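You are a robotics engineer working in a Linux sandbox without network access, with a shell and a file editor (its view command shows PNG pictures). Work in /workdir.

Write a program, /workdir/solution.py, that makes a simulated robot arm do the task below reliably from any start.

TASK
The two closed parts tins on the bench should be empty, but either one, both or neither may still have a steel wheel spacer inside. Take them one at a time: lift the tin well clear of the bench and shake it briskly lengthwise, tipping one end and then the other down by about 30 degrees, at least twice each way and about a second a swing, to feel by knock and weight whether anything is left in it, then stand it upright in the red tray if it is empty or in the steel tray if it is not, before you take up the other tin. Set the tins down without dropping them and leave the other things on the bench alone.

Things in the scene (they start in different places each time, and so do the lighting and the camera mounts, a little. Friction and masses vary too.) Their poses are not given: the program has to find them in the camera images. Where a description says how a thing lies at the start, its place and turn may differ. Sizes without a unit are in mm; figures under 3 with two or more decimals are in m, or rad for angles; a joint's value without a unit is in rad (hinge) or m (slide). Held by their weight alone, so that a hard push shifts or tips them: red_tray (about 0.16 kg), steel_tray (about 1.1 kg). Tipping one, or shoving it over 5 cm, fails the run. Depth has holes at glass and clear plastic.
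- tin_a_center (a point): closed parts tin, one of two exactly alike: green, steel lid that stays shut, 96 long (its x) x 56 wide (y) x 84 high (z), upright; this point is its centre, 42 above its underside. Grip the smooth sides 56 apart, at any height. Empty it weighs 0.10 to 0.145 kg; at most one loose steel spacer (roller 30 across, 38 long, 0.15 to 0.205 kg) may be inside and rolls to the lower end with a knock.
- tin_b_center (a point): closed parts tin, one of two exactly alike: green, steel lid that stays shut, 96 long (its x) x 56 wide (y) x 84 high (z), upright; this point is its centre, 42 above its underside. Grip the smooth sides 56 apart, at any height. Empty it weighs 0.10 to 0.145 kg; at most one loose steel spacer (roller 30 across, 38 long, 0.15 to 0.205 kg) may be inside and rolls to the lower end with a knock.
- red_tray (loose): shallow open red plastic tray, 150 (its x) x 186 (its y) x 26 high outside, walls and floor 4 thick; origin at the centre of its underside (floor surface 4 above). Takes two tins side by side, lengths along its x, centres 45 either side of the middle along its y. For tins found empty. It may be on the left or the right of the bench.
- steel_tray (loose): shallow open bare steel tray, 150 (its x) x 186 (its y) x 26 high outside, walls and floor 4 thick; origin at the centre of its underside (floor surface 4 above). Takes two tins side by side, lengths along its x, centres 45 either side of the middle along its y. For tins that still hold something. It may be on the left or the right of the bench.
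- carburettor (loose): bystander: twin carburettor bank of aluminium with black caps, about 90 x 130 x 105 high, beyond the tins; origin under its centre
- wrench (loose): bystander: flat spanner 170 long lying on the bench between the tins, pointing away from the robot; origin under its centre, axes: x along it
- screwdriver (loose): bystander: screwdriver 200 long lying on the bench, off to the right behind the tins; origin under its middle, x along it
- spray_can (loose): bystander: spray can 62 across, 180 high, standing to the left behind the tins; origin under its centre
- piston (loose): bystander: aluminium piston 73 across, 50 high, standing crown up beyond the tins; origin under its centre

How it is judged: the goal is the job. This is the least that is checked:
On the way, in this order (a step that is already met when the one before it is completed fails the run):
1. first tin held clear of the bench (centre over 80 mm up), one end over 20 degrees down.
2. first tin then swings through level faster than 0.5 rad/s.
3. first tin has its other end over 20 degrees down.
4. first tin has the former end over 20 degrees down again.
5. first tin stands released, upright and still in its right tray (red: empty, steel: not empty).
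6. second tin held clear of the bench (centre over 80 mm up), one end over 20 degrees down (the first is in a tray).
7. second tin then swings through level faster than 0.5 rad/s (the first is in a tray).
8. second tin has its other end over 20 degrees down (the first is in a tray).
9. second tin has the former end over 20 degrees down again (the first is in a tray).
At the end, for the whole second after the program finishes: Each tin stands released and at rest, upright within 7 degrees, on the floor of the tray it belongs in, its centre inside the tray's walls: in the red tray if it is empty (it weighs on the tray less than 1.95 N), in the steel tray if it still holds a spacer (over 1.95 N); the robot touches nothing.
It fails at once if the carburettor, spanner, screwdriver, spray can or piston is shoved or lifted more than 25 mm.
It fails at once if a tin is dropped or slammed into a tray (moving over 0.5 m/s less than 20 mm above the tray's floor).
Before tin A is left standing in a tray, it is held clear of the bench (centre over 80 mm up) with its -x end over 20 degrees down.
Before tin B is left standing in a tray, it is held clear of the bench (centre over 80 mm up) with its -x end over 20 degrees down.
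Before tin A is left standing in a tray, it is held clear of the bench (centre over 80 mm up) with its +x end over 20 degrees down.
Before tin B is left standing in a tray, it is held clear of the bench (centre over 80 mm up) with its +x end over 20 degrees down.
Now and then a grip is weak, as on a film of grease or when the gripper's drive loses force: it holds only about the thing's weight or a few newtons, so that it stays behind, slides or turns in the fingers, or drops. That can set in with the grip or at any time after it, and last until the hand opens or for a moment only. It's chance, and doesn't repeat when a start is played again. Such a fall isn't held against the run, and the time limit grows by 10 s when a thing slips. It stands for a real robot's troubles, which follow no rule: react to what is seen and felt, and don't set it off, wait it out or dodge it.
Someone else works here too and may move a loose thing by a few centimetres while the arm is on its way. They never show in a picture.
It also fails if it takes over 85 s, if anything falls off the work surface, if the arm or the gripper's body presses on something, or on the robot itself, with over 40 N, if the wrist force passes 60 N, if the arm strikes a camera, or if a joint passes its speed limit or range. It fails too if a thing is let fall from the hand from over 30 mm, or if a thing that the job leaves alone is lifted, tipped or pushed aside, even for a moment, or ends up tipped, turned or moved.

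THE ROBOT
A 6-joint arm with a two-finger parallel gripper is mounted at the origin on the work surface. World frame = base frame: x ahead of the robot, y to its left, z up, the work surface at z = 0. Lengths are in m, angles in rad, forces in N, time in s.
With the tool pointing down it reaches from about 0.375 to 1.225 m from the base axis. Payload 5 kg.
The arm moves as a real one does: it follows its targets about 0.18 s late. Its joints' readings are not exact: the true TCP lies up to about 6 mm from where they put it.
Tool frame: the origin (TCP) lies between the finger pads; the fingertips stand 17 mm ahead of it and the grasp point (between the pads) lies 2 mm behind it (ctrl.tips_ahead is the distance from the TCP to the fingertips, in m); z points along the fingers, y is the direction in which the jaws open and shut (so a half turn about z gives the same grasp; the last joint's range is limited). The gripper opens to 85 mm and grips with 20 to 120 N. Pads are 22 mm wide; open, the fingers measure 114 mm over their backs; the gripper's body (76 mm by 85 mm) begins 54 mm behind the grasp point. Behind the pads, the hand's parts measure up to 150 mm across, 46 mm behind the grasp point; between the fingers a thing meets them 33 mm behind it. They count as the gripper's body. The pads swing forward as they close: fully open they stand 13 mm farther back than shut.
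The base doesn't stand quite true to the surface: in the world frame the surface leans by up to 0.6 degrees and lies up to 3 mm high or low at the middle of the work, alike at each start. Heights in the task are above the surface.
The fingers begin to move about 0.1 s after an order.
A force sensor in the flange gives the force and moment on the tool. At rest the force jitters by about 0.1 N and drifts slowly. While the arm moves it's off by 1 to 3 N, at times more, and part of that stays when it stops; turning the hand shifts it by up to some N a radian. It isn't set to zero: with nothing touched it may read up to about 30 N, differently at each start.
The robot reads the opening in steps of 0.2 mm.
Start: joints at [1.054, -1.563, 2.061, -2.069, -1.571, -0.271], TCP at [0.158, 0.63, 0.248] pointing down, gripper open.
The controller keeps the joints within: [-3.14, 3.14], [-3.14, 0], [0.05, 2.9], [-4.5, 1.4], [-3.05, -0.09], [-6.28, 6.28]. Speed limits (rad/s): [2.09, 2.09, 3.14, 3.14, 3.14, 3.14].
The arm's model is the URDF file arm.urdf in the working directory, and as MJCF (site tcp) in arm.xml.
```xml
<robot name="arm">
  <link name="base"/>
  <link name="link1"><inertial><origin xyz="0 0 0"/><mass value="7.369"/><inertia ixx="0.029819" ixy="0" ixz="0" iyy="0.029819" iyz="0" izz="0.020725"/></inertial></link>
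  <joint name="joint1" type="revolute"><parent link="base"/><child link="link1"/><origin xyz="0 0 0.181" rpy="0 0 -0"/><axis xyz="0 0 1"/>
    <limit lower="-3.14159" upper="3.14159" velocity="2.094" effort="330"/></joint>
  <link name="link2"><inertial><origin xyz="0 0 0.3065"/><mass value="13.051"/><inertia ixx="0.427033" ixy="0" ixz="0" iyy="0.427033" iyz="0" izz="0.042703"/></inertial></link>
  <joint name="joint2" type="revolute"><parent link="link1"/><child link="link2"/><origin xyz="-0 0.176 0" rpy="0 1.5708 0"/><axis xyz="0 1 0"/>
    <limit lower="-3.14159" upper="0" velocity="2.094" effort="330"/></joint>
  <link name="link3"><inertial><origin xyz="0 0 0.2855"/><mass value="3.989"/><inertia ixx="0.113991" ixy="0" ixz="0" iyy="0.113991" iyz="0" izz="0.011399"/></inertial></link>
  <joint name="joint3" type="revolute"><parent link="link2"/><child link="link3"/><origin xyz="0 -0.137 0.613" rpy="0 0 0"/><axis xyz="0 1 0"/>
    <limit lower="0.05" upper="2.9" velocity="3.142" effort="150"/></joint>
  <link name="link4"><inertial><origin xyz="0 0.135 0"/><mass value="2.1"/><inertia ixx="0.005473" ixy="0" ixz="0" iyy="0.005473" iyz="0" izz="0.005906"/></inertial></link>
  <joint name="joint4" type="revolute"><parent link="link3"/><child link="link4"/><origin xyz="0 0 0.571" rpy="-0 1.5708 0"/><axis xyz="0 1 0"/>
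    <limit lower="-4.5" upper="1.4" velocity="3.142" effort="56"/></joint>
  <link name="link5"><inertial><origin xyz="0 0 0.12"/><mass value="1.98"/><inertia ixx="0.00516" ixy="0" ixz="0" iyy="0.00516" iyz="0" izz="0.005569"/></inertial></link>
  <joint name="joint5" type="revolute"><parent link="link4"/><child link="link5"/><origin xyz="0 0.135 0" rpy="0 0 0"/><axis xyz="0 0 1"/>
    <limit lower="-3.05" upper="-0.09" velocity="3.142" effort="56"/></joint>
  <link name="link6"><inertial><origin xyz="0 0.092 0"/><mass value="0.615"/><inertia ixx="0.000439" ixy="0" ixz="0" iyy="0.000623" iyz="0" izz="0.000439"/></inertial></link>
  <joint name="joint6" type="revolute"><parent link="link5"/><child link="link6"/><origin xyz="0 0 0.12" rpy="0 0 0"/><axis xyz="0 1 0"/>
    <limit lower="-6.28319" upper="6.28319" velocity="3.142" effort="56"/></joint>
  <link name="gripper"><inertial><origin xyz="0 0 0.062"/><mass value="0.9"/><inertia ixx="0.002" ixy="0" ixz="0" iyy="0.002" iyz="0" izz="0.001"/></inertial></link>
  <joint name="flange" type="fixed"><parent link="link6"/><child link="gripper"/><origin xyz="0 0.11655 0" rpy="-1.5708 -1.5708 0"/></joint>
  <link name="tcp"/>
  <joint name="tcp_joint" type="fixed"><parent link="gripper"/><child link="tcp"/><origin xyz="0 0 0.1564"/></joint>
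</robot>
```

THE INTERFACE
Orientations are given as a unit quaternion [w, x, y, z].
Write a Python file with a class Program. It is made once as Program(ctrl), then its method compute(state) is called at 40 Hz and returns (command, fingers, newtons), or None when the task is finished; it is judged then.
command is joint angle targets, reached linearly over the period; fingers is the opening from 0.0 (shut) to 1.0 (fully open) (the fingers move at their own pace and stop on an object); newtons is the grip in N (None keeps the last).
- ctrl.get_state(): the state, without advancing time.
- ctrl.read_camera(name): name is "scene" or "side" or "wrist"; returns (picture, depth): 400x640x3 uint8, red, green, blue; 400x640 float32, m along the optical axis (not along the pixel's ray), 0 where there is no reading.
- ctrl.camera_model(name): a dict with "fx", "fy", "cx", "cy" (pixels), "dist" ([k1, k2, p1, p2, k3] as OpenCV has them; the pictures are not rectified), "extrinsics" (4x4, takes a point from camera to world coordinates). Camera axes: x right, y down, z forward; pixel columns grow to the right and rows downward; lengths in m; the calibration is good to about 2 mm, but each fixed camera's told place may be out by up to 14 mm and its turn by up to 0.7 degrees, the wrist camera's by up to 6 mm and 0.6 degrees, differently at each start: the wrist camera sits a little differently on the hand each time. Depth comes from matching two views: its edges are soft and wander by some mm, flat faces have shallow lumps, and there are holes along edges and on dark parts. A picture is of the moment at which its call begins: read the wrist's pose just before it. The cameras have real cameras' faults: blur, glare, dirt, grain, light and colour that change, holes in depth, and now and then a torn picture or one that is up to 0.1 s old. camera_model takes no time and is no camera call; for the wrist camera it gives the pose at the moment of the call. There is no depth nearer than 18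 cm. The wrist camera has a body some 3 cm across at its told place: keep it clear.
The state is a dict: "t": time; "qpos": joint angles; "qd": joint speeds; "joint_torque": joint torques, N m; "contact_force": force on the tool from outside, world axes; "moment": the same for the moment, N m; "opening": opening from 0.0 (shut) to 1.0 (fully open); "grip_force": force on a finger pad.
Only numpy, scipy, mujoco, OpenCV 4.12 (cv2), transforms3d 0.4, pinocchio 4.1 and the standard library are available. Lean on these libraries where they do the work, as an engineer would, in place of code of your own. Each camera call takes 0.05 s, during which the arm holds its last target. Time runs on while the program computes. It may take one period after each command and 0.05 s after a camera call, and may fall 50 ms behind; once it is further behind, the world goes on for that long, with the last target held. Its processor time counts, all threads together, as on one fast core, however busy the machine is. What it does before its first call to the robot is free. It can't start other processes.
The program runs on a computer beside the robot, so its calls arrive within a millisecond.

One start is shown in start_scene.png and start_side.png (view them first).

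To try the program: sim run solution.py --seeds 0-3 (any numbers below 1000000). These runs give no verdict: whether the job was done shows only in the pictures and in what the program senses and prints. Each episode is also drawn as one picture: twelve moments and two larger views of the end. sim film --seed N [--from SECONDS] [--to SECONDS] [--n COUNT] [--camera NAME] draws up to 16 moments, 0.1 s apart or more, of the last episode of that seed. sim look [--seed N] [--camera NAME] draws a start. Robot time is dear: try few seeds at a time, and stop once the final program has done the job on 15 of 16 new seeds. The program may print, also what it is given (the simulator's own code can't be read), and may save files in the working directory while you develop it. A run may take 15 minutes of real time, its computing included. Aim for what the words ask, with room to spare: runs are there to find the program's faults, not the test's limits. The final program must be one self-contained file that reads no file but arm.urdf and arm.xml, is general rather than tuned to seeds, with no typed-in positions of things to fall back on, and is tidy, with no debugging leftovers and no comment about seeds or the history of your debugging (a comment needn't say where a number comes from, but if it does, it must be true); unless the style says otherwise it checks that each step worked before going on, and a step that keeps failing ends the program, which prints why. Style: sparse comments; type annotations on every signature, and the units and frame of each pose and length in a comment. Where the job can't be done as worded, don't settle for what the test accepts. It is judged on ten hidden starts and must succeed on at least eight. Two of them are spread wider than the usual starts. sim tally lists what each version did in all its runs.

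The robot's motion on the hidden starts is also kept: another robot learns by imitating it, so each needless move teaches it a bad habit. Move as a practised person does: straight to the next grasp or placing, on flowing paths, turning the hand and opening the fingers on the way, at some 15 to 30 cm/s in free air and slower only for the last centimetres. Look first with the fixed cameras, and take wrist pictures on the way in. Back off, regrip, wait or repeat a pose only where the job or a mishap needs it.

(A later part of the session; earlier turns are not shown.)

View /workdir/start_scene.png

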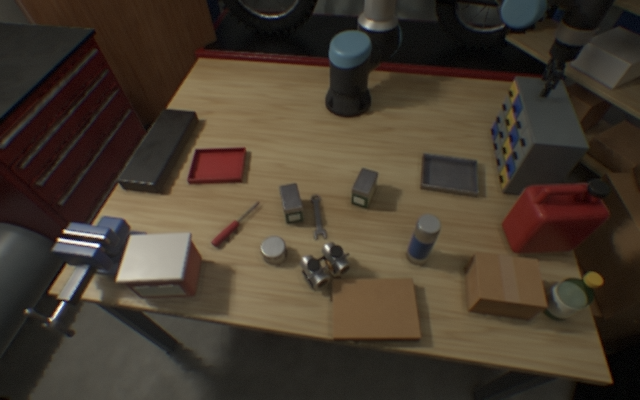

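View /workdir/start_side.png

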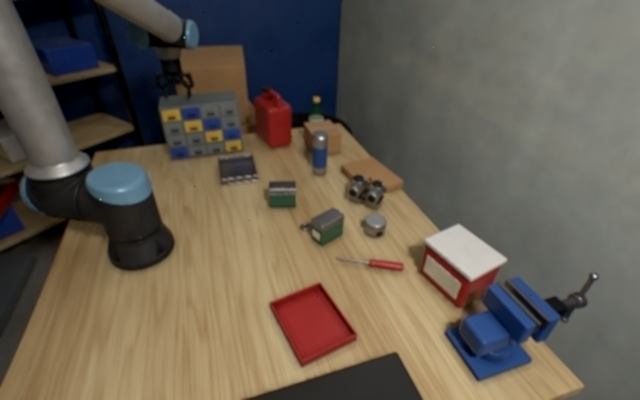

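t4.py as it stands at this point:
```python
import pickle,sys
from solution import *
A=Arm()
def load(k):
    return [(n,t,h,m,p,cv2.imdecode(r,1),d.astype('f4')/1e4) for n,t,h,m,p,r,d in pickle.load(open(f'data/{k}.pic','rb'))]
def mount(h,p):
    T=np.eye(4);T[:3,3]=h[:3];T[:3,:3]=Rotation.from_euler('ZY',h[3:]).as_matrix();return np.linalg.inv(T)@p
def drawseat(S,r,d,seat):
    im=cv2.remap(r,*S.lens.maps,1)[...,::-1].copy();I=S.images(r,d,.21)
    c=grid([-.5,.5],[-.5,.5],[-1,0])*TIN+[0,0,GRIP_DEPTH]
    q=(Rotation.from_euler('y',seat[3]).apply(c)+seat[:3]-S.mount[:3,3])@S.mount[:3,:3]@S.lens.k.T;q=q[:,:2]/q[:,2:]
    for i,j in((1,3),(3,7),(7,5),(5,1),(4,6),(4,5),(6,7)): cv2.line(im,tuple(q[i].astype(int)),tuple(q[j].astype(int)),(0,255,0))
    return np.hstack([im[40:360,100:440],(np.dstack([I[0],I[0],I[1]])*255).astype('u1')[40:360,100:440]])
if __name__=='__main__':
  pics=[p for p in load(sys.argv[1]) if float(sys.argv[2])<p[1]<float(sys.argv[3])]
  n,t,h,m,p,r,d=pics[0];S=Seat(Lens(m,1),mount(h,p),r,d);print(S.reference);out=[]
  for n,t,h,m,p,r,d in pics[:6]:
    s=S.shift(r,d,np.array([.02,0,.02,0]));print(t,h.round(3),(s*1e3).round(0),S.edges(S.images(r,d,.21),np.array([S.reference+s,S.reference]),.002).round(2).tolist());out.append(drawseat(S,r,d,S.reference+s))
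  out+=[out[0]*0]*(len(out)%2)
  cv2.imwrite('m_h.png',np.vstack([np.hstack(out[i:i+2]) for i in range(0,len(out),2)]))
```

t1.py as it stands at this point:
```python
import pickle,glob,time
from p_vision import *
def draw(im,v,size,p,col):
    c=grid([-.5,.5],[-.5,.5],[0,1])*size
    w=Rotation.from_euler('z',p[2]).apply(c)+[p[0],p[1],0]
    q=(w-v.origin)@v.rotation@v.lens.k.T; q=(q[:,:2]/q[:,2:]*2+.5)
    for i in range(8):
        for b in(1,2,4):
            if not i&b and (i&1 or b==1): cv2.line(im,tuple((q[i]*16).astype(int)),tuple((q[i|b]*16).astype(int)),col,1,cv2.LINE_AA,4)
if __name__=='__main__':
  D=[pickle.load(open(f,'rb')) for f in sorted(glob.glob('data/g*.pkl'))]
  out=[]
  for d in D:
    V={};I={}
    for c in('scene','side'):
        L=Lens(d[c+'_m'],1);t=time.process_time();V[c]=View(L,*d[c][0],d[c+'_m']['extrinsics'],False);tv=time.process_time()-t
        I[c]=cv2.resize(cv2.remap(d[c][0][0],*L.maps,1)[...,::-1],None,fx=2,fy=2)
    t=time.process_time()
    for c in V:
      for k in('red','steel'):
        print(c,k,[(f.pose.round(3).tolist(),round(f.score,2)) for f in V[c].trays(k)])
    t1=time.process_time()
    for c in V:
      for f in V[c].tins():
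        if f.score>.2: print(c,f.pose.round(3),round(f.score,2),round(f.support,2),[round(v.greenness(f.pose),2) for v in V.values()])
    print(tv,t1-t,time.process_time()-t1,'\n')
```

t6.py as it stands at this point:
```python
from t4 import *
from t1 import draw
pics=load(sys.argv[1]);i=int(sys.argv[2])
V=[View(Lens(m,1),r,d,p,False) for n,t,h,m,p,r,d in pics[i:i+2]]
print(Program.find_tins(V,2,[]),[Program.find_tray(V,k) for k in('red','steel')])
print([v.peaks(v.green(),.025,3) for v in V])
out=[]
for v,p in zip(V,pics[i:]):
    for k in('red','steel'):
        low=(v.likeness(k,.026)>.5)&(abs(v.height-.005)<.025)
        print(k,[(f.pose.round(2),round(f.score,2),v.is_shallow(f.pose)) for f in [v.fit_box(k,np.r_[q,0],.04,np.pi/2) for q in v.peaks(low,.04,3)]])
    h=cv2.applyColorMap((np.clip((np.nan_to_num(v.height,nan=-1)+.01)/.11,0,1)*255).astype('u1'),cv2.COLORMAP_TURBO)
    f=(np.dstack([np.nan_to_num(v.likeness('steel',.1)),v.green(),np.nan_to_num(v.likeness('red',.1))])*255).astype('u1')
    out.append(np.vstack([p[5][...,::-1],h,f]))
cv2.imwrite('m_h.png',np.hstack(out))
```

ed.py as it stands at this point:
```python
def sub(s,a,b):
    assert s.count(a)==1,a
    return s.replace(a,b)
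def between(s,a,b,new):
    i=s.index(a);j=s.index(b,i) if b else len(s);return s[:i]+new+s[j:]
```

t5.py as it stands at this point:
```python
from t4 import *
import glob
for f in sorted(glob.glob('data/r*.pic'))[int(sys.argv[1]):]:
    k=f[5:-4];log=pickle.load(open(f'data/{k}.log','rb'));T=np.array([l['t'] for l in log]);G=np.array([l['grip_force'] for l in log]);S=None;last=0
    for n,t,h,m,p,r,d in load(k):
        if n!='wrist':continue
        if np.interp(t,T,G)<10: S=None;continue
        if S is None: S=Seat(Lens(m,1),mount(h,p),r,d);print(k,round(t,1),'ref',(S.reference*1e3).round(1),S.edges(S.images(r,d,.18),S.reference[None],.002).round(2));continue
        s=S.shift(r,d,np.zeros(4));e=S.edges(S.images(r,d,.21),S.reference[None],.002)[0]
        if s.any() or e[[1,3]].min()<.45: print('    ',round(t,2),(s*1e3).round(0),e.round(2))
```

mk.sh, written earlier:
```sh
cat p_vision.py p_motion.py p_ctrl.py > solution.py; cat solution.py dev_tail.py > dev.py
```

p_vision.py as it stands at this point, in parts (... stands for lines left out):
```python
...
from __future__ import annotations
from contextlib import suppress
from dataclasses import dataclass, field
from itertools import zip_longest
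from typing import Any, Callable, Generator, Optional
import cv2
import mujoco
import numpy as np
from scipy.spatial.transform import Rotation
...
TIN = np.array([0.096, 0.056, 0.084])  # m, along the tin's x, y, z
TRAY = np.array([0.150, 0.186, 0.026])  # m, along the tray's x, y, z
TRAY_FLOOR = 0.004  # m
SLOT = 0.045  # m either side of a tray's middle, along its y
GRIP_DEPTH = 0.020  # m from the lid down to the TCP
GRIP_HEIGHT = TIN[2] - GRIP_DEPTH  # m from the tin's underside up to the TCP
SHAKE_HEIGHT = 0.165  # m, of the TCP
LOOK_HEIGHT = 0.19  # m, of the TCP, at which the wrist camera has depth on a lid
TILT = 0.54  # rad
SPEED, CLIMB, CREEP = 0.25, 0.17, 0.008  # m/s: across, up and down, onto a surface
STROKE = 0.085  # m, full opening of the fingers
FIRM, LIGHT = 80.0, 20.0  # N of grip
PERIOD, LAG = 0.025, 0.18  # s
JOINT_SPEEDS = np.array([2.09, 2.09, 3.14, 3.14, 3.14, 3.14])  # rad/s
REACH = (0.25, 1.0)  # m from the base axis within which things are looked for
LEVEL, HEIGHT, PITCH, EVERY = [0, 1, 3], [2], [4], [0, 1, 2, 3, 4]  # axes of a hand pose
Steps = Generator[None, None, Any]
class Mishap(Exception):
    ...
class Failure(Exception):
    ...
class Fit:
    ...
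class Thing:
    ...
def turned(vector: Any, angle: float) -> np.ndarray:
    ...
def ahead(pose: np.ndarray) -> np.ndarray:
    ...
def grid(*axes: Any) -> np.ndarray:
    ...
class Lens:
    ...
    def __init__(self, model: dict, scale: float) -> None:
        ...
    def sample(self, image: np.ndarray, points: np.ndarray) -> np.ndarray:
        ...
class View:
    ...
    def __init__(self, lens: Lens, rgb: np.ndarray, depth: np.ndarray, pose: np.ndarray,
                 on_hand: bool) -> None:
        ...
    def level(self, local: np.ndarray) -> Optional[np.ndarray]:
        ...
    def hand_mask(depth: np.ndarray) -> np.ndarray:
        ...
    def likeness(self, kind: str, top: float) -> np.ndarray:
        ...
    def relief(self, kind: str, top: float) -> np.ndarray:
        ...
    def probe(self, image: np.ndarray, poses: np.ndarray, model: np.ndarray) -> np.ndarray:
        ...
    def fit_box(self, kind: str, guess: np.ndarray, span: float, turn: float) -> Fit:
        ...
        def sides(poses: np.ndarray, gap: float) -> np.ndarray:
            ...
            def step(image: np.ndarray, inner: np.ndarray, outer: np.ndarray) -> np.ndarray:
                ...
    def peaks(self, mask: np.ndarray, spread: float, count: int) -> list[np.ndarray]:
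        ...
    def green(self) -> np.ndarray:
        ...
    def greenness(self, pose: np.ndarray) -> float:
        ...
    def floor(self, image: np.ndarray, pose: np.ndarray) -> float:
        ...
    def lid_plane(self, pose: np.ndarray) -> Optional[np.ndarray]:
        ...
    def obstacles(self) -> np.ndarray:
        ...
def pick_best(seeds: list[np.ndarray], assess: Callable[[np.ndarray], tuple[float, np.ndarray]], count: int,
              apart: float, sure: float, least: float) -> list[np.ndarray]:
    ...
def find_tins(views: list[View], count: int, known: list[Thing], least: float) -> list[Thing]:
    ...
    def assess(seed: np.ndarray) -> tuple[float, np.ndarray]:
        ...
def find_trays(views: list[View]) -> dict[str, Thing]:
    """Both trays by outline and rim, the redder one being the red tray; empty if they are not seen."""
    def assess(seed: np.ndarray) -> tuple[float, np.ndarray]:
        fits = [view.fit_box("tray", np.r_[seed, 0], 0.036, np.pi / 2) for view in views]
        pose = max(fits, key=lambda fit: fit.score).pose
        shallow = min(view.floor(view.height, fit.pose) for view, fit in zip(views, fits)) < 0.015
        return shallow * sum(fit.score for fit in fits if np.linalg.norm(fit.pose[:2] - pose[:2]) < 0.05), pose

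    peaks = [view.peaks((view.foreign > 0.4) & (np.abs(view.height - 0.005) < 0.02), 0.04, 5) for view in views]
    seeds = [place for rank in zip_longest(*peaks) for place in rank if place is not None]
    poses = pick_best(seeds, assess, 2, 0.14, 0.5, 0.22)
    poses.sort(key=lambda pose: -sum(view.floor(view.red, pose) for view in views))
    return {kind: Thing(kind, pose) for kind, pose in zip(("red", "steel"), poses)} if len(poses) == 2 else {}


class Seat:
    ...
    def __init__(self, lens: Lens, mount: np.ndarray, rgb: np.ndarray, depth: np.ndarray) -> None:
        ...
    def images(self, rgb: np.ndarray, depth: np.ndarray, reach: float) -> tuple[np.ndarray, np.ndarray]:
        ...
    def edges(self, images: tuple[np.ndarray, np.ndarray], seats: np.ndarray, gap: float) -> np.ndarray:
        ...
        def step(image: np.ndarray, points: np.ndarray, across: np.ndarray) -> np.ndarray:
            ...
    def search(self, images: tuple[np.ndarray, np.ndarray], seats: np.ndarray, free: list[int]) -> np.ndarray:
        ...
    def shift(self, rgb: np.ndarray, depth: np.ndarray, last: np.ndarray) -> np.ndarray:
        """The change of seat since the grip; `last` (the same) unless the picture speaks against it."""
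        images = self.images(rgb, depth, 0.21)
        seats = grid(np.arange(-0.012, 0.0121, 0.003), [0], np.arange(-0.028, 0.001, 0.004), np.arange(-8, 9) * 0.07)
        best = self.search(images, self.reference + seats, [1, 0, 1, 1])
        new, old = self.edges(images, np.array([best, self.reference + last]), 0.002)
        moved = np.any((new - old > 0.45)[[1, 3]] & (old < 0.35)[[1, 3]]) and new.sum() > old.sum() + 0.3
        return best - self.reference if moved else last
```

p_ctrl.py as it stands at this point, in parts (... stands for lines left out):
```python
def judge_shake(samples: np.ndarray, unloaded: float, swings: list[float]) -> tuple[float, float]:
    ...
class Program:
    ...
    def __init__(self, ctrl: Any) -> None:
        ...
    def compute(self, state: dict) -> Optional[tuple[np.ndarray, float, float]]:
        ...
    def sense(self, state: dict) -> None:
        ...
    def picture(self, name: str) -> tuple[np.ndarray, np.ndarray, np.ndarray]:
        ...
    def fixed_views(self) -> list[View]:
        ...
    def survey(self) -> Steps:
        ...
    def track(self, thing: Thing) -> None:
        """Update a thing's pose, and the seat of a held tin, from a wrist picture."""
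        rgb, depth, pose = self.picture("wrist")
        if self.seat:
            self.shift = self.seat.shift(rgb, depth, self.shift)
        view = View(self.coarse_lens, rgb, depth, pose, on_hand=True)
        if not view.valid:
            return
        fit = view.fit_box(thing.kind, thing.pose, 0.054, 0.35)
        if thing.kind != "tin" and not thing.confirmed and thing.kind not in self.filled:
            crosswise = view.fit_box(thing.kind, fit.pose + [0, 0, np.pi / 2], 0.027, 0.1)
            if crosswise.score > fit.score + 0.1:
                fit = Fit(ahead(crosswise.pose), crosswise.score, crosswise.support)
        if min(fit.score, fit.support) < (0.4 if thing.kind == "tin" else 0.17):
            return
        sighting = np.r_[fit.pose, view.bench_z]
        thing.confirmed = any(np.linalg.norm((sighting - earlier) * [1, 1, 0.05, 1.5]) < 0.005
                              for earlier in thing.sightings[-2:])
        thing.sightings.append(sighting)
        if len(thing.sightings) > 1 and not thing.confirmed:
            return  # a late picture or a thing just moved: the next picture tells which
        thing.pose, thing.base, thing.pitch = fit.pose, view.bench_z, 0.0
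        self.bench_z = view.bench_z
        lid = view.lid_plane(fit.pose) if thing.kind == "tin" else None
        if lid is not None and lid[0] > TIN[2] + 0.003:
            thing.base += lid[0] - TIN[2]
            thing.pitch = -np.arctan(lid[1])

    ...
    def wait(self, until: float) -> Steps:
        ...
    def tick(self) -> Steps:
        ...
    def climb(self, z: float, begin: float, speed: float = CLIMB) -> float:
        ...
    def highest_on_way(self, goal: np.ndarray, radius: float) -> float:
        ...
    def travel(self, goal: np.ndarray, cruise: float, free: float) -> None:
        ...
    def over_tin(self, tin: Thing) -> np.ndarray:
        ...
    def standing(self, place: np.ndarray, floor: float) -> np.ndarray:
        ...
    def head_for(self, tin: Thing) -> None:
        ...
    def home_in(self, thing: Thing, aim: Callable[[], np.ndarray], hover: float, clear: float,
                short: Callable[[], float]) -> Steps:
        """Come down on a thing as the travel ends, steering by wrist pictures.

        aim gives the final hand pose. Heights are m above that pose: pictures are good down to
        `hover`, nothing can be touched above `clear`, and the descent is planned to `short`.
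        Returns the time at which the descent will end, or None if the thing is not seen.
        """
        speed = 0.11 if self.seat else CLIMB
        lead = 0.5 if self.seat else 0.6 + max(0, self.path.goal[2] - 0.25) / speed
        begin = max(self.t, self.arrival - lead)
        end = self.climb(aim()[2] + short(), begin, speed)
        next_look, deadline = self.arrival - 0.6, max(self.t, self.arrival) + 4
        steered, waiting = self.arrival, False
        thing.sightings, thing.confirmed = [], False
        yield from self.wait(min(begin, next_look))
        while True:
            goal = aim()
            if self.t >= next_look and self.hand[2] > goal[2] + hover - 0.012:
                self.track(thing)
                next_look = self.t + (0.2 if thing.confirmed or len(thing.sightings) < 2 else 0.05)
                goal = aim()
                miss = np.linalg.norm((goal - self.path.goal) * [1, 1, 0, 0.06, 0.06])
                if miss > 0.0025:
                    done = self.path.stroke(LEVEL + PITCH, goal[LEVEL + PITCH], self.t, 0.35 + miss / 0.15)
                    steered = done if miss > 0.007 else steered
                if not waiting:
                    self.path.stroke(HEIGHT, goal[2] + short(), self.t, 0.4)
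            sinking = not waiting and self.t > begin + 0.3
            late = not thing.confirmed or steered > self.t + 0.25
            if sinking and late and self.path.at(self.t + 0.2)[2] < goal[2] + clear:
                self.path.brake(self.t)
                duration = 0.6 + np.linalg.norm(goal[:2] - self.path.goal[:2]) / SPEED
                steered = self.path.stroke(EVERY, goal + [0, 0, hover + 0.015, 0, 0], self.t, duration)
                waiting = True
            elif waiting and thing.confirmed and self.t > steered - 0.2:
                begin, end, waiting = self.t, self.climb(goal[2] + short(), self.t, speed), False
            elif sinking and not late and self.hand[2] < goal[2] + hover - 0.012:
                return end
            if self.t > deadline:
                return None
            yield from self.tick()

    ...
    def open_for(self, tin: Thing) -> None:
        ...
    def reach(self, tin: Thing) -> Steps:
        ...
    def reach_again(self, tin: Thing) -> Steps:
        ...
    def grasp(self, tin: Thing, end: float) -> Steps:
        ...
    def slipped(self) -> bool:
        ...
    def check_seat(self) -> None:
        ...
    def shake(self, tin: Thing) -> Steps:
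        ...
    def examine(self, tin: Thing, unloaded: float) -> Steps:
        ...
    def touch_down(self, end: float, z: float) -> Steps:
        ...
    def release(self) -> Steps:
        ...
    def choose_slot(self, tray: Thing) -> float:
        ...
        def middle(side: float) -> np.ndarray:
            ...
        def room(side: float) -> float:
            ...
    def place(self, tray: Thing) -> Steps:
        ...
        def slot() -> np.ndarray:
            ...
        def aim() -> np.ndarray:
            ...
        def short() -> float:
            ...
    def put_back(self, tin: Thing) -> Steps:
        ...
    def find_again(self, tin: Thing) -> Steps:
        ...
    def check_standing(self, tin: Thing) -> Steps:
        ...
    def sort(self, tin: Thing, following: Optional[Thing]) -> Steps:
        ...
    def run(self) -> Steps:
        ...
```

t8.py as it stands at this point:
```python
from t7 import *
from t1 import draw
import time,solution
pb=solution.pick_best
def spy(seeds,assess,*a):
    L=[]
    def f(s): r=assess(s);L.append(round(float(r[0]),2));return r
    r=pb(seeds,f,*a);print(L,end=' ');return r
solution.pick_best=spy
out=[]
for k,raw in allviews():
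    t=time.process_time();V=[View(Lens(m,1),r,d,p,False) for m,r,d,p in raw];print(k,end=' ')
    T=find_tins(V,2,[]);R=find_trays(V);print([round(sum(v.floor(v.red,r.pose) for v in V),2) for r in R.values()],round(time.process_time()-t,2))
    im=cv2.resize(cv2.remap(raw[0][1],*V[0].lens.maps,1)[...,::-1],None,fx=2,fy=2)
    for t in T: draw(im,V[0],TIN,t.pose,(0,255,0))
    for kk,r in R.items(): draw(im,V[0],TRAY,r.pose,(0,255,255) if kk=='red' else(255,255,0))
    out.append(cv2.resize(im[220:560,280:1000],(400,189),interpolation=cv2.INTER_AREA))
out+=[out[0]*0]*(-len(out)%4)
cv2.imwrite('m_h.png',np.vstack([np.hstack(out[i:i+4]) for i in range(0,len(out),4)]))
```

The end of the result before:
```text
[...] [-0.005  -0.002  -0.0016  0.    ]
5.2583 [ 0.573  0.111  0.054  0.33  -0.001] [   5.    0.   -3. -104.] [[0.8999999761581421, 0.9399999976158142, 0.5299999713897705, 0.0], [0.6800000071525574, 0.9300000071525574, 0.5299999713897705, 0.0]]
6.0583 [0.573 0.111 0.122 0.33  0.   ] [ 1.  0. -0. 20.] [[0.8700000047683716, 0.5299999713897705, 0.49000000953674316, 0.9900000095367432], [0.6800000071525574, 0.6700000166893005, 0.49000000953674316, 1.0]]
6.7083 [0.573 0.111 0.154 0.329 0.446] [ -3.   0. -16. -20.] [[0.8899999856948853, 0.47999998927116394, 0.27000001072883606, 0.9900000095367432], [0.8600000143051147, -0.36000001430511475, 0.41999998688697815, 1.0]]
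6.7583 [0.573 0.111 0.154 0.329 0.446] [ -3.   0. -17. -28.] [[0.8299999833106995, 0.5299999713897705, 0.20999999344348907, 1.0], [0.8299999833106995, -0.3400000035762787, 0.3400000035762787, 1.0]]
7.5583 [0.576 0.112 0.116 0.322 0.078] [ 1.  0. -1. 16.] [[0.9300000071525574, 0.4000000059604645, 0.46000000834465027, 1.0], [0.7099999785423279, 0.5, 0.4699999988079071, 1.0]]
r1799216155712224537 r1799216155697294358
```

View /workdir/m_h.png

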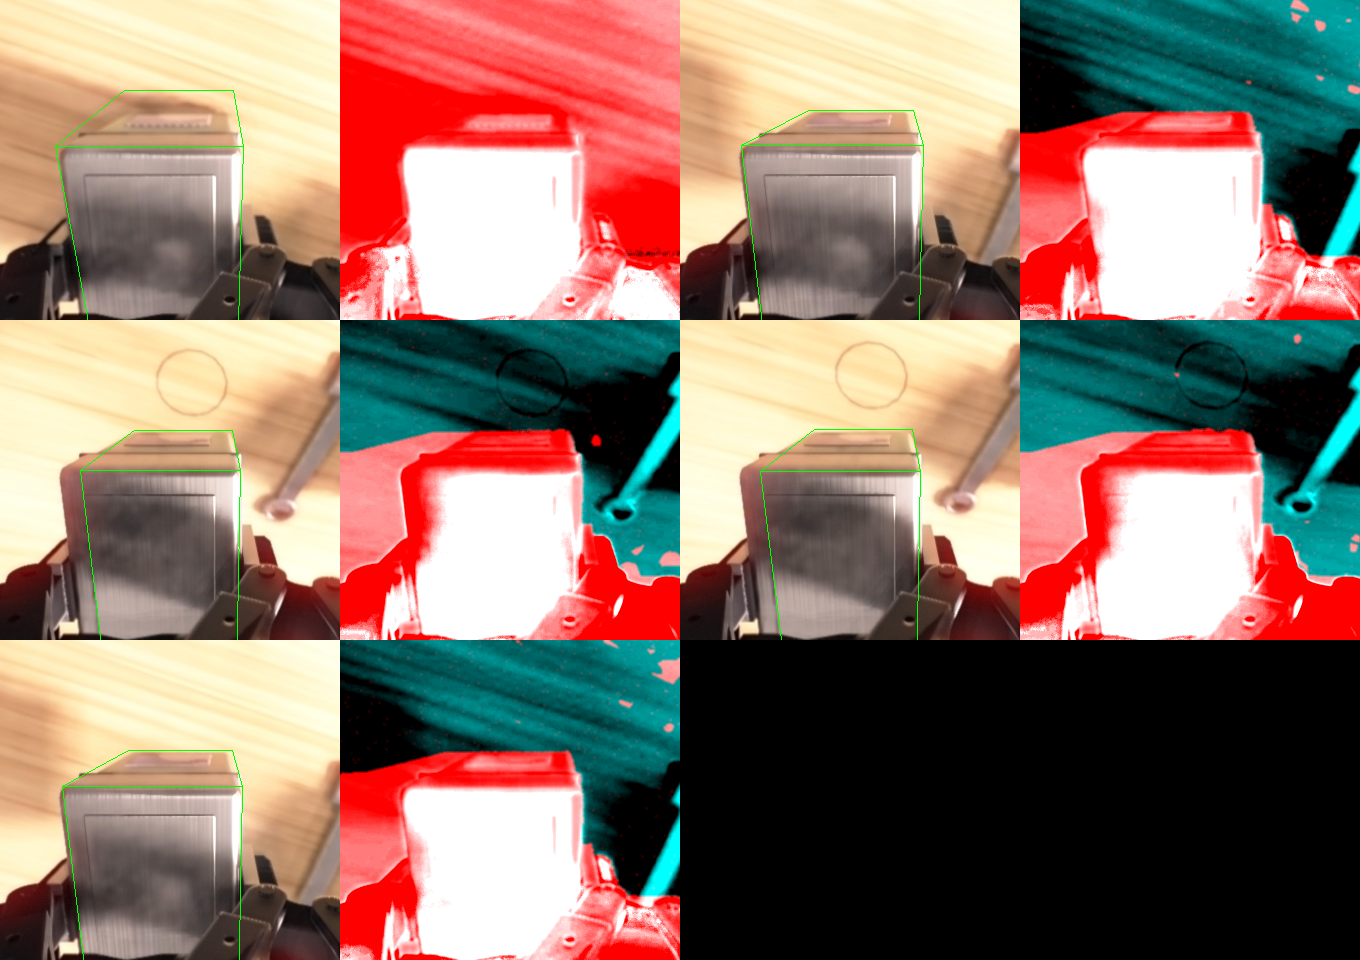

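```bash
cd /workdir; cat > t6.py <<'E'
from t4 import *
from t1 import draw
pics=load(sys.argv[1])
V=[View(Lens(m,1),r,d,p,False) for n,t,h,m,p,r,d in pics[:2]]
out=[];g=np.array([.544,.347,0.06])
for v,p in list(zip(V,pics))+[(View(Lens(p[3],.5),p[5],p[6],p[4],True),p) for p in pics if 24.3<p[1]<25.2]:
    im=cv2.remap(p[5],*Lens(p[3],1).maps,1)[...,::-1].copy();s=1 if v.on_hand else 2;im=cv2.resize(im,None,fx=s,fy=s)
    for y,c in((0,(0,255,0)),(1.57,(0,0,255))):
        f=v.fit_box('steel',g+[0,0,y],.036,.2);print(p[0],f);draw(im,v,TRAY,f.pose,c)
    h=cv2.applyColorMap((np.clip((np.nan_to_num(v.height,nan=-1)+.01)/.05,0,1)*255).astype('u1'),cv2.COLORMAP_TURBO);F=cv2.cvtColor((np.nan_to_num(v.likeness('t',.026),nan=.5)*255).astype('u1'),8)
    ims=[im,cv2.resize(h,im.shape[1::-1]),cv2.resize(F,im.shape[1::-1])]
    if s==2: ims=[i[250:500,700:1100] if p[0]=='scene' else i[220:470,350:750] for i in ims]
    out.append(np.hstack([cv2.resize(i,(480,300)) for i in ims]))
cv2.imwrite('m_h.png',np.vstack(out))
E
python3 t6.py r1799216155712224537
```

View /workdir/m_h.png

```text
scene Fit(pose=array([0.52402   , 0.34619   , 0.03870968]), score=0.2797696590423584, support=0.39260491728782654)
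scene Fit(pose=array([0.53905, 0.36419, 1.63   ]), score=0.2045791894197464, support=0.38963696360588074)
side Fit(pose=array([0.53329   , 0.33593   , 0.10451613]), score=0.15795642137527466, support=0.15706534683704376)
side Fit(pose=array([0.51259  , 0.35195  , 1.7316129]), score=0.11880654096603394, support=0.13930223882198334)
wrist Fit(pose=array([ 0.53311   ,  0.33989   , -0.01645161]), score=0.04221987724304199, support=0.06666097044944763)
wrist Fit(pose=array([0.5566 , 0.31388, 1.45   ]), score=0.04995191842317581, support=0.07172292470932007)
wrist Fit(pose=array([0.52465   , 0.347     , 0.08032258]), score=0.3007923364639282, support=0.44750943779945374)
wrist Fit(pose=array([0.544    , 0.32981  , 1.6483871]), score=0.29047971963882446, support=0.5556244850158691)
wrist Fit(pose=array([0.52465   , 0.347     , 0.08903226]), score=0.44360798597335815, support=0.8202366232872009)
wrist Fit(pose=array([0.54454   , 0.33044   , 1.65709677]), score=0.3693161904811859, support=0.6420897841453552)
wrist Fit(pose=array([0.52411   , 0.347     , 0.08419355]), score=0.4372273087501526, support=0.7428269982337952)
wrist Fit(pose=array([0.54454   , 0.33044   , 1.65612903]), score=0.369902104139328, support=0.649192214012146)
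```

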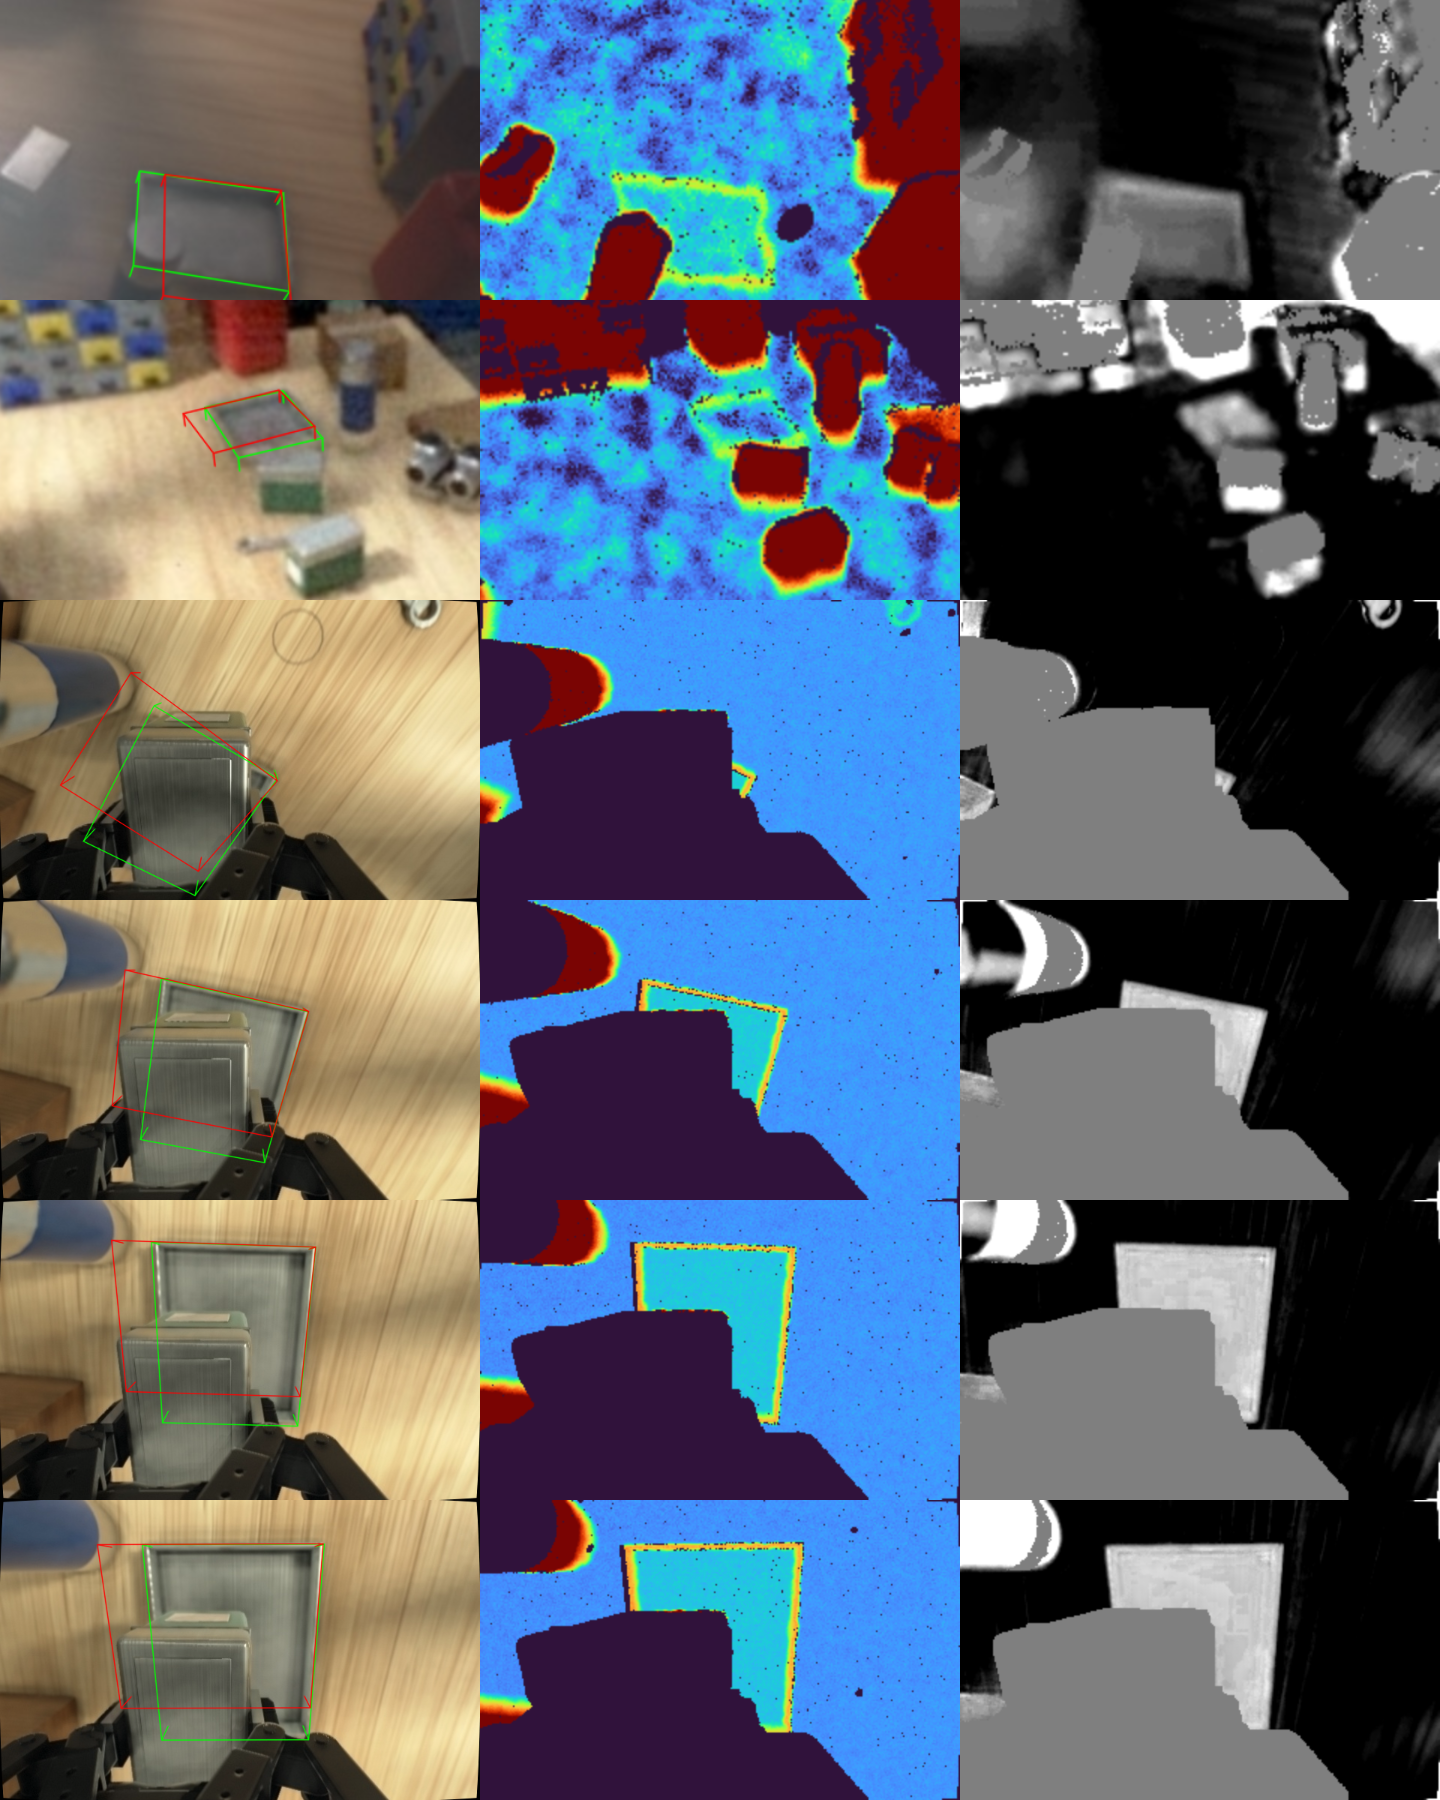

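```bash
cd /workdir; python3 - <<'E'
from ed import *
v=open('p_vision.py').read()
v=between(v,'        fits = [view.fit_box("tray", np.r_[seed, 0]','    peaks = [view.peaks((view.foreign','''        first = max((view.fit_box("tray", np.r_[seed, 0], 0.036, np.pi / 2) for view in views),
                    key=lambda fit: fit.score)
        ways = [[view.fit_box("tray", first.pose + [0, 0, turn], 0.036, 0.09) for view in views]
                for turn in (0, np.pi / 2)]
        fits = max(ways, key=lambda way: sum(fit.score for fit in way))
        shallow = min(view.floor(view.height, fit.pose) for view, fit in zip(views, fits)) < 0.015
        return shallow * sum(fit.score for fit in fits), max(fits, key=lambda fit: fit.score).pose

''')
v=between(v,"        new, old = self.edges(images, np.array([best",None,'''        new, old = self.edges(images, np.array([best, self.reference + last]), 0.002)
        gone = (old < 0.35) & (new - old > 0.45)
        # Reflections shift the tint and glare blanks the depth, so neither is believed alone.
        tipped = gone[3] and new[0] - old[0] > 0.25
        slid = gone[1] and self.contrast(rgb, self.reference + last) < 0.15
        return best - self.reference if (tipped or slid) and new.sum() > old.sum() + 0.3 else last

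    def contrast(self, rgb: np.ndarray, seat: np.ndarray) -> float:
        """The step in log colour across the place where a seat has the lid's left edge."""
        image = cv2.remap(cv2.blur(rgb, (3, 3)), *self.lens.maps, cv2.INTER_LINEAR).astype(np.float32)
        sides = np.array([self.flank + [0, gap, 0] for gap in (-0.002, 0.003)])
        points = sides @ Rotation.from_euler("y", seat[3]).as_matrix().T + seat[:3]
        inner, outer = np.log(self.lens.sample(image, (points - self.mount[:3, 3]) @ self.mount[:3, :3]) + 8)
        return float(np.median(np.abs(inner - outer).max(1)))
''')
open('p_vision.py','w').write(v)
s=open('p_ctrl.py').read()
s=sub(s,' and not thing.confirmed and thing.kind not in self.filled:',' and thing.kind not in self.filled:')
s=sub(s,"crosswise.score > fit.score + 0.1:","crosswise.score > max(fit.score + 0.05, 0.3):")
s=sub(s,"0.6 + np.linalg.norm(goal[:2] - self.path.goal[:2]) / SPEED","0.6 + np.linalg.norm((goal - self.path.goal) * [1, 1, 0, 0.2, 0.2]) / SPEED")
open('p_ctrl.py','w').write(s)
E
sh mk.sh; python3 t5.py 0 | grep -v ref | grep -v '\[0. 0. 0. 0.\]'; sed -i "s/print(\[round(sum/print([round(r.pose[2],2) for r in R.values()],[round(sum/" t8.py; python3 t8.py | sed 's/np.float64//g' | cut -c1-200
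cat > inj_tail.py <<'E'

_Q=Program
class Program(_Q):
    """test only: eases the fingers for an instant in the shake and hides the dip in grip force"""
    def __init__(s,c):
        super().__init__(c);s.rng=np.random.default_rng();s.drop=None;s.done=set();s.hold=-9
    def grasp(s,tin,end):
        r=yield from super().grasp(tin,end)
        if id(tin) not in s.done: s.done.add(id(tin));s.drop=s.t+s.rng.choice([1.6,2.6,3.6])
        return r
    def compute(s,st):
        if s.drop and st['t']>s.drop and s.seat:
            print('inject',round(s.t,2),s.hand.round(2));s.hold=s.t+s.rng.choice([.07,.1]);s.drop=None
        if s.t<s.hold+.4: st=dict(st,grip_force=80.)
        r=super().compute(st)
        if r and s.hold>s.t: return r[0],.665,r[2]
        return r
E
cat dev.py inj_tail.py > inj.py; sim run inj.py --seeds 209,214,20,21 | tee o.txt; for k in $(grep -o 'r1[0-9]*' o.txt); do echo $k; grep -E 'seat.*[1-9]\.|release' data/$k.txt| grep -v 'seat \[0. 0. 0. 0.\]'; done
```

```text
     11.0 [-0.  0. -2.  0.] [0.86 0.24 0.93 1.  ]
     20.63 [ 6.  0. -0. 16.] [0.   0.66 0.5  0.  ]
     21.28 [  2.   0. -18. -28.] [-0.01 -0.39  0.37  0.  ]
     21.33 [  2.   0. -19. -28.] [-0.   -0.43  0.42  0.  ]
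     33.33 [7. 0. 1. 8.] [0.   0.67 0.34 0.  ]
     33.98 [  3.   0. -15. -36.] [-0.   -0.44  0.39  0.  ]
     34.03 [  2.   0. -15. -36.] [ 0.   -0.45  0.4   0.  ]
     34.83 [6. 0. 1. 0.] [-0.    0.59  0.4   0.  ]
670693 
seed 209: ran (44.05 s, 1.0 s of it while the program computed)
  peaks (forces smoothed over 0.04 s; joint_speed as a share of its limit): {'wrist_N': 17.9, 'joint_speed': 0.73}
  printed:
    inject 9.37 [ 0.52  0.11  0.16 -0.38  0.52]
    At 10.3 s the tin moved in the fingers
    Knock 0.039 N m, weight 1.23 N
    The tin stands in the red tray
    At 27.5 s the grip lost its force
    inject 32.79 [ 0.51 -0.07  0.06  0.19 -0.  ]
    Knock 0.428 N m, weight 3.31 N
    The tin stands in the steel tray
    data/r1799216315348276212
seed 214: ran (35.48 s, 0.46 s of it while the program computed)
  peaks (forces smoothed over 0.04 s; joint_speed as a share of its limit): {'wrist_N': 19.74, 'joint_speed': 0.77}; upsets: ['red_tray was moved 24 mm at 19.4 s']
  printed:
    inject 7.97 [ 0.57  0.11  0.15  0.34 -0.52]
    At 8.9 s the tin moved in the fingers
    Knock 0.030 N m, weight 0.52 N
    The tin stands in the red tray
    inject 28.93 [ 0.57 -0.09  0.15 -0.33  0.52]
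    Knock 2.927 N m, weight 2.54 N
    The tin stands in the steel tray
    data/r1799216315277751906
seed 20: ran (44.73 s, 0.35 s of it while the program computed)
  peaks (forces smoothed over 0.04 s; joint_speed as a share of its limit): {'wrist_N': 18.15, 'joint_speed': 0.76}; upsets: ['red_tray was moved 26 mm at 19.5 s']
  printed:
    inject 7.79 [ 0.53  0.1   0.16 -0.15 -0.52]
    At 8.7 s the tin moved in the fingers
    Knock 0.032 N m, weight 1.24 N
    The tin stands in the red tray
    At 25.1 s the grip lost its force
    inject 28.62 [ 0.47 -0.12  0.16  0.26 -0.11]
    At 28.9 s the tin moved in the fingers
    Knock 0.533 N m, weight 2.61 N
    The tin stands in the steel tray
    data/r1799216315438177476
seed 21: ran (39.68 s, 0.45 s of it while the program computed)
  peaks (forces smoothed over 0.04 s; joint_speed as a share of its limit): {'wrist_N': 19.76, 'joint_speed': 0.68}
  printed:
    At 6.7 s the grip lost its force
    inject 6.87 [0.54 0.12 0.16 0.66 0.53]
    Knock 2.103 N m, weight 2.62 N
    The tin stands in the steel tray
    inject 23.49 [ 0.49 -0.08  0.16 -0.2   0.53]
    At 24.4 s the tin moved in the fingers
    Knock 0.039 N m, weight 1.28 N
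    The tin stands in the red tray
    data/r1799216315424881757
seed 20 drawn, picture: /workdir/pics/film_88_20.png
seed 21 drawn, picture: /workdir/pics/film_88_21.png
seed 209 drawn, picture: /workdir/pics/film_88_209.png
seed 214 drawn, picture: /workdir/pics/film_88_214.png
4 run
r1799216315348276212
10.27 seat [ 4.  0. -6.  0.]
12.94 release [ 0.5112  0.1139  0.0661 -0.3806 -0.    ] hang 0.0645
23.02 release [ 0.3689 -0.3104  0.0654 -0.1994  0.    ] hang 0.0644
29.32 release [ 5.085e-01 -7.360e-02  6.880e-02  1.912e-01  3.000e-04] hang 0.0645
41.24 release [5.224e-01 3.485e-01 6.440e-02 9.000e-02 4.000e-04] hang 0.0644
r1799216315277751906
8.88 seat [-13.   0. -27. -20.]
11.80 release [0.5859 0.1148 0.0772 0.3169 0.02  ] hang 0.0643
21.27 release [5.740e-01 3.257e-01 5.770e-02 1.635e-01 2.000e-04] hang 0.0643
32.83 release [ 0.4665 -0.3121  0.0929 -0.1887  0.0422] hang 0.0645
r1799216315438177476
8.69 seat [-5.  0. -9.  8.]
11.37 release [ 0.536   0.1005  0.0663 -0.1538 -0.0082] hang 0.0644
21.69 release [ 4.000e-01 -3.509e-01  6.240e-02  2.030e-02  1.000e-04] hang 0.0643
25.09 release [ 4.718e-01 -1.176e-01  5.780e-02  2.644e-01 -4.000e-04] hang 0.0643
28.94 seat [-3.  0. -9. 20.]
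31.44 release [ 0.4756 -0.1149  0.0686  0.27   -0.02  ] hang 0.0643
41.92 release [5.598e-01 3.987e-01 6.050e-02 2.042e-01 5.000e-04] hang 0.0643
r1799216315424881757
9.04 release [0.5397 0.1155 0.0843 0.6656 0.0341] hang 0.0644
18.89 release [ 5.433e-01 -2.037e-01  6.350e-02 -1.471e-01  2.000e-04] hang 0.0643
24.39 seat [ 4.  0. -6. -8.]
27.04 release [ 0.4898 -0.0769  0.0652 -0.1987  0.008 ] hang 0.0644
36.87 release [ 6.174e-01  2.987e-01  6.280e-02 -1.548e-01  1.000e-04] hang 0.0644
Traceback (most recent call last):
  File "/workdir/t8.py", line 13, in <module>
    T=find_tins(V,2,[]);R=find_trays(V);print([round(r.pose[2],2) for r in R.values()],[round(sum(v.floor(v.red,r.pose) for v in V),2) for r in R.values()],round(time.process_time()-t,2))
TypeError: find_tins() missing 1 required positional argument: 'least'
```

```bash
cd /workdir; tail -n 9 data/r1799216315277751906.txt; sed -i 's/np.arange(-0.028, 0.001, 0.004)/np.arange(-0.036, 0.001, 0.004)/' p_vision.py; sh mk.sh; python3 t4.py r1799216315277751906 25 33; sed -i 's/find_tins(V,2,\[\])/find_tins(V,2,[],.7)/' t8.py; python3 t8.py | sed 's/np.float64//g;s/[()]//g' | cut -c1-170
```

```text
27.77 seat [0. 0. 0. 0.]
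28.77 seat [0. 0. 0. 0.]
29.77 seat [0. 0. 0. 0.]
31.32 steel hand [ 0.535 -0.199  0.165 -0.239  0.   ] pose [ 0.4794 -0.3247 -0.1703] base -0.0084 False shift [ 15.   0. -31. -14.]
31.57 steel hand [ 0.515 -0.257  0.167 -0.191  0.001] pose [ 0.4794 -0.3247 -0.1703] base -0.0084 False shift [ 15.   0. -31. -14.]
31.68 steel hand [ 0.505 -0.278  0.174 -0.177  0.002] pose [ 0.4786 -0.3149 -0.1887] base -0.0087 True shift [ 15.   0. -31. -14.]
31.93 steel hand [ 0.475 -0.314  0.183 -0.17   0.01 ] pose [ 0.4791 -0.3146 -0.1887] base -0.0088 True shift [ 14.   0. -23. -42.]
32.17 steel hand [ 0.466 -0.314  0.159 -0.183  0.016] pose [ 0.4783 -0.3141 -0.1829] base -0.0086 True shift [ 14.   0. -23. -42.]
32.83 release [ 0.4665 -0.3121  0.0929 -0.1887  0.0422] hang 0.0645
[-0.005  -0.0016 -0.0028  0.    ]
25.275 [ 0.57  -0.092  0.055 -0.328 -0.001] [20.  0. 20.  0.] [[-0.10999999940395355, -0.5699999928474426, 0.25, 0.0], [0.7400000095367432, 0.9100000262260437, 0.8199999928474426, 0.0]]
26.075 [ 0.57  -0.092  0.122 -0.328  0.   ] [1. 0. 0. 8.] [[0.8100000023841858, 0.8100000023841858, 0.7300000190734863, 0.9900000095367432], [0.7300000190734863, 0.8500000238418579, 0.7400000095367432, 0.9800000190734863]]
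26.725 [ 0.57  -0.092  0.154 -0.329  0.446] [-0.  0. -1. -8.] [[0.7699999809265137, 0.6499999761581421, 0.7200000286102295, 0.9900000095367432], [0.7699999809265137, 0.6899999976158142, 0.7200000286102295, 0.9900000095367432]]
27.725 [ 0.571 -0.092  0.152 -0.33  -0.433] [ 0.  0. -2.  8.] [[0.6000000238418579, 0.7300000190734863, 0.44999998807907104, 0.75], [0.5799999833106995, 0.4099999964237213, 0.4399999976158142, 0.75]]
28.725 [ 0.57  -0.092  0.154 -0.329  0.434] [-0.  0. -1. -8.] [[0.7699999809265137, 0.6899999976158142, 0.7300000190734863, 1.0], [0.800000011920929, 0.699999988079071, 0.7300000190734863, 1.0]]
29.725 [ 0.571 -0.092  0.152 -0.33  -0.433] [20.  0. 20.  0.] [[-0.1599999964237213, -0.0, 0.20999999344348907, 0.8600000143051147], [0.019999999552965164, -0.019999999552965164, -0.05000000074505806, 0.0]]
670693 [1.39, 1.29] [0.99, 0.89] [-0.2, 0.09] [1.63, -0.26] 0.37
444894 [1.35, 1.24] [1.0, 0.88] [-0.15, -0.18] [1.56, -0.14] 0.29
457542 [1.19, 1.32] [0.67, 1.13] [0.02, -0.13] [2.01, -0.09] 0.28
588539 [1.41, 1.19] [0.96, 0.92] [-0.16, -0.2] [2.24, -0.03] 0.28
457709 [1.38, 1.3] [1.07, 0.97] [0.08, -0.08] [1.78, -0.25] 0.28
063650 [1.15, 1.32] [0.75, 1.3] [-0.1, -0.21] [1.33, 0.08] 0.28
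033307 [1.13, 1.21] [0.6, 1.33] [-0.09, 0.13] [1.52, -0.31] 0.28
217076 [1.35, 1.27] [0.99, 1.08] [0.17, -0.11] [1.95, -0.26] 0.28
565730 [1.22, 1.25] [0.54, 1.21] [0.16, 0.09] [1.72, -0.09] 0.28
717653 [1.3, 0.99] [1.1, 0.91] [-0.19, -0.05] [1.67, -0.29] 0.28
827183 [1.15, 1.34] [0.63, 1.35] [-0.09, -0.2] [1.62, -0.36] 0.28
316644 [1.1, 1.26] [0.48, 1.02, 0.0, 0.21, 0.48, 0.0, 0.17, 0.32, 0.0] [0.08, -0.19] [1.13, -0.09] 0.88
555940 [1.07, 1.11] [0.94, 0.83] [-0.08, 0.04] [1.73, -0.19] 0.27
486366 [1.17, 1.21] [1.28, 0.63] [-0.12, -0.15] [1.71, -0.2] 0.27
455005 [1.24, 1.3] [0.73, 1.29] [0.04, -0.02] [1.88, -0.27] 0.26
564095 [1.12, 1.2] [0.87, 0.86] [-0.2, 0.19] [1.66, -0.18] 0.26
394466 [1.47, 1.52] [1.03, 0.86] [0.1, 0.2] [1.98, -0.26] 0.27
650143 [1.19, 1.37] [1.09, 0.99] [0.12, -0.14] [1.74, -0.26] 0.27
679151 [1.0, 1.11] [0.68, 0.2, 0.84] [-0.14, -0.04] [1.77, -0.11] 0.36
185868 [1.0, 0.87, 0.32, 0.59, -0.29, 0.28, 0.36, 0.83, 0.27, 0.36, 0.08, 0.08, 0.36, -0.06, 0.87, 0.31, 0.83, 0.6, 0.61, 0.27, 0.42, 0.22, 0.31] [0.83, 0.96] [0.01, 0.01
253233 [1.34, 1.37] [0.94, 0.9] [-0.09, 0.13] [2.06, -0.31] 0.26
915400 [1.3, 1.27] [0.79, 1.23] [-0.05, -0.01] [1.54, -0.29] 0.26
349579 [1.33, 1.46] [1.04, 0.96] [0.07, 0.16] [1.86, -0.28] 0.26
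765438 [1.3, 1.31] [0.58, 1.3] [0.01, 0.07] [1.79, -0.28] 0.27
603834 [1.24, 1.3] [0.61, 1.27] [0.09, -0.03] [1.27, -0.15] 0.27
711392 [1.4, 1.34] [0.69, 1.05] [-0.18, -0.05] [1.91, -0.26] 0.27
298527 [1.28, 1.22] [0.72, 1.39] [0.13, -0.04] [1.56, -0.22] 0.28
432196 [1.36, 1.27] [0.86, 0.89] [-0.18, -0.14] [2.09, -0.3] 0.28
146640 [1.33, 1.36] [0.69, 1.35] [-0.07, -0.2] [1.45, -0.13] 0.27
323925 [1.33, 1.23] [1.05, 0.72] [-0.04, -0.13] [1.42, -0.27] 0.28
161644 [1.25, 1.26] [1.23, 0.64] [-0.12, 0.22] [1.46, -0.04] 0.27
656049 [1.24, 1.28] [0.97, 1.02] [-0.18, -0.21] [1.72, -0.3] 0.27
570859 [1.21, 1.26] [0.97, 0.9] [0.05, -0.09] [1.83, -0.27] 0.27
120597 [1.27, 1.23] [1.01, 0.94] [0.14, -0.2] [1.66, -0.42] 0.27
142086 [1.29, 1.35] [0.9, 0.85] [0.02, -0.06] [1.77, -0.28] 0.28
351479 [1.21, 1.21] [0.57, 0.95] [-0.13, -0.14] [0.85, -0.22] 0.27
276328 [1.3, 1.29] [0.91, 0.99] [0.1, -0.07] [1.84, -0.25] 0.27
744440 [1.13, 1.26] [1.35, 0.58] [0.11, 0.15] [1.48, -0.14] 0.27
077057 [1.42, 1.33] [1.04, 0.93] [-0.14, 0.17] [1.73, -0.29] 0.28
450440 [0.97, 1.17] [1.03, 0.85] [-0.19, -0.21] [1.69, -0.22] 0.28
119504 [1.17, 1.2] [0.52, 1.17] [0.14, 0.08] [1.71, -0.08] 0.28
295904 [1.25, 0.96] [1.07, 0.84] [-0.19, -0.07] [1.7, -0.29] 0.28
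046773 [1.22, 1.28] [0.63, 1.07] [-0.13, -0.15] [1.04, -0.27] 0.27
123387 [1.22, 1.22] [0.8, 0.79] [-0.05, 0.07] [1.84, -0.23] 0.27
632889 [1.25, 0.96] [1.07, 0.84] [-0.19, -0.07] [1.7, -0.29] 0.28
229925 [1.22, 1.22] [0.8, 0.79] [-0.05, 0.07] [1.84, -0.23] 0.27
691148 [1.09, 1.09] [0.57, 1.37] [-0.15, 0.04] [1.57, -0.11] 0.27
166468 [1.14, 1.32] [1.3, 0.59] [-0.1, -0.2] [1.6, -0.36] 0.28
294358 [1.41, 1.21] [0.21, 0.87, 0.85] [0.2, -0.16] [1.74, -0.32] 0.36
224537 [1.09, 0.97] [0.89, 0.44, 0.44, 0.16, 0.0, 0.21, 0.2, 0.0, 0.0] [-0.18, 0.12] [1.12, -0.16] 0.9
751906 [1.41, 1.21] [0.21, 0.87, 0.85] [0.2, -0.16] [1.74, -0.32] 0.35
276212 [1.09, 0.97] [0.89, 0.44, 0.44, 0.16, 0.0, 0.21, 0.2, 0.0, 0.0] [-0.18, 0.12] [1.12, -0.16] 0.89
881757 [1.28, 1.19] [0.19, 0.8, 0.94] [-0.15, -0.2] [1.47, -0.27] 0.36
177476 [1.29, 1.23] [0.6, 1.22] [0.01, 0.17] [1.76, -0.16] 0.28
```

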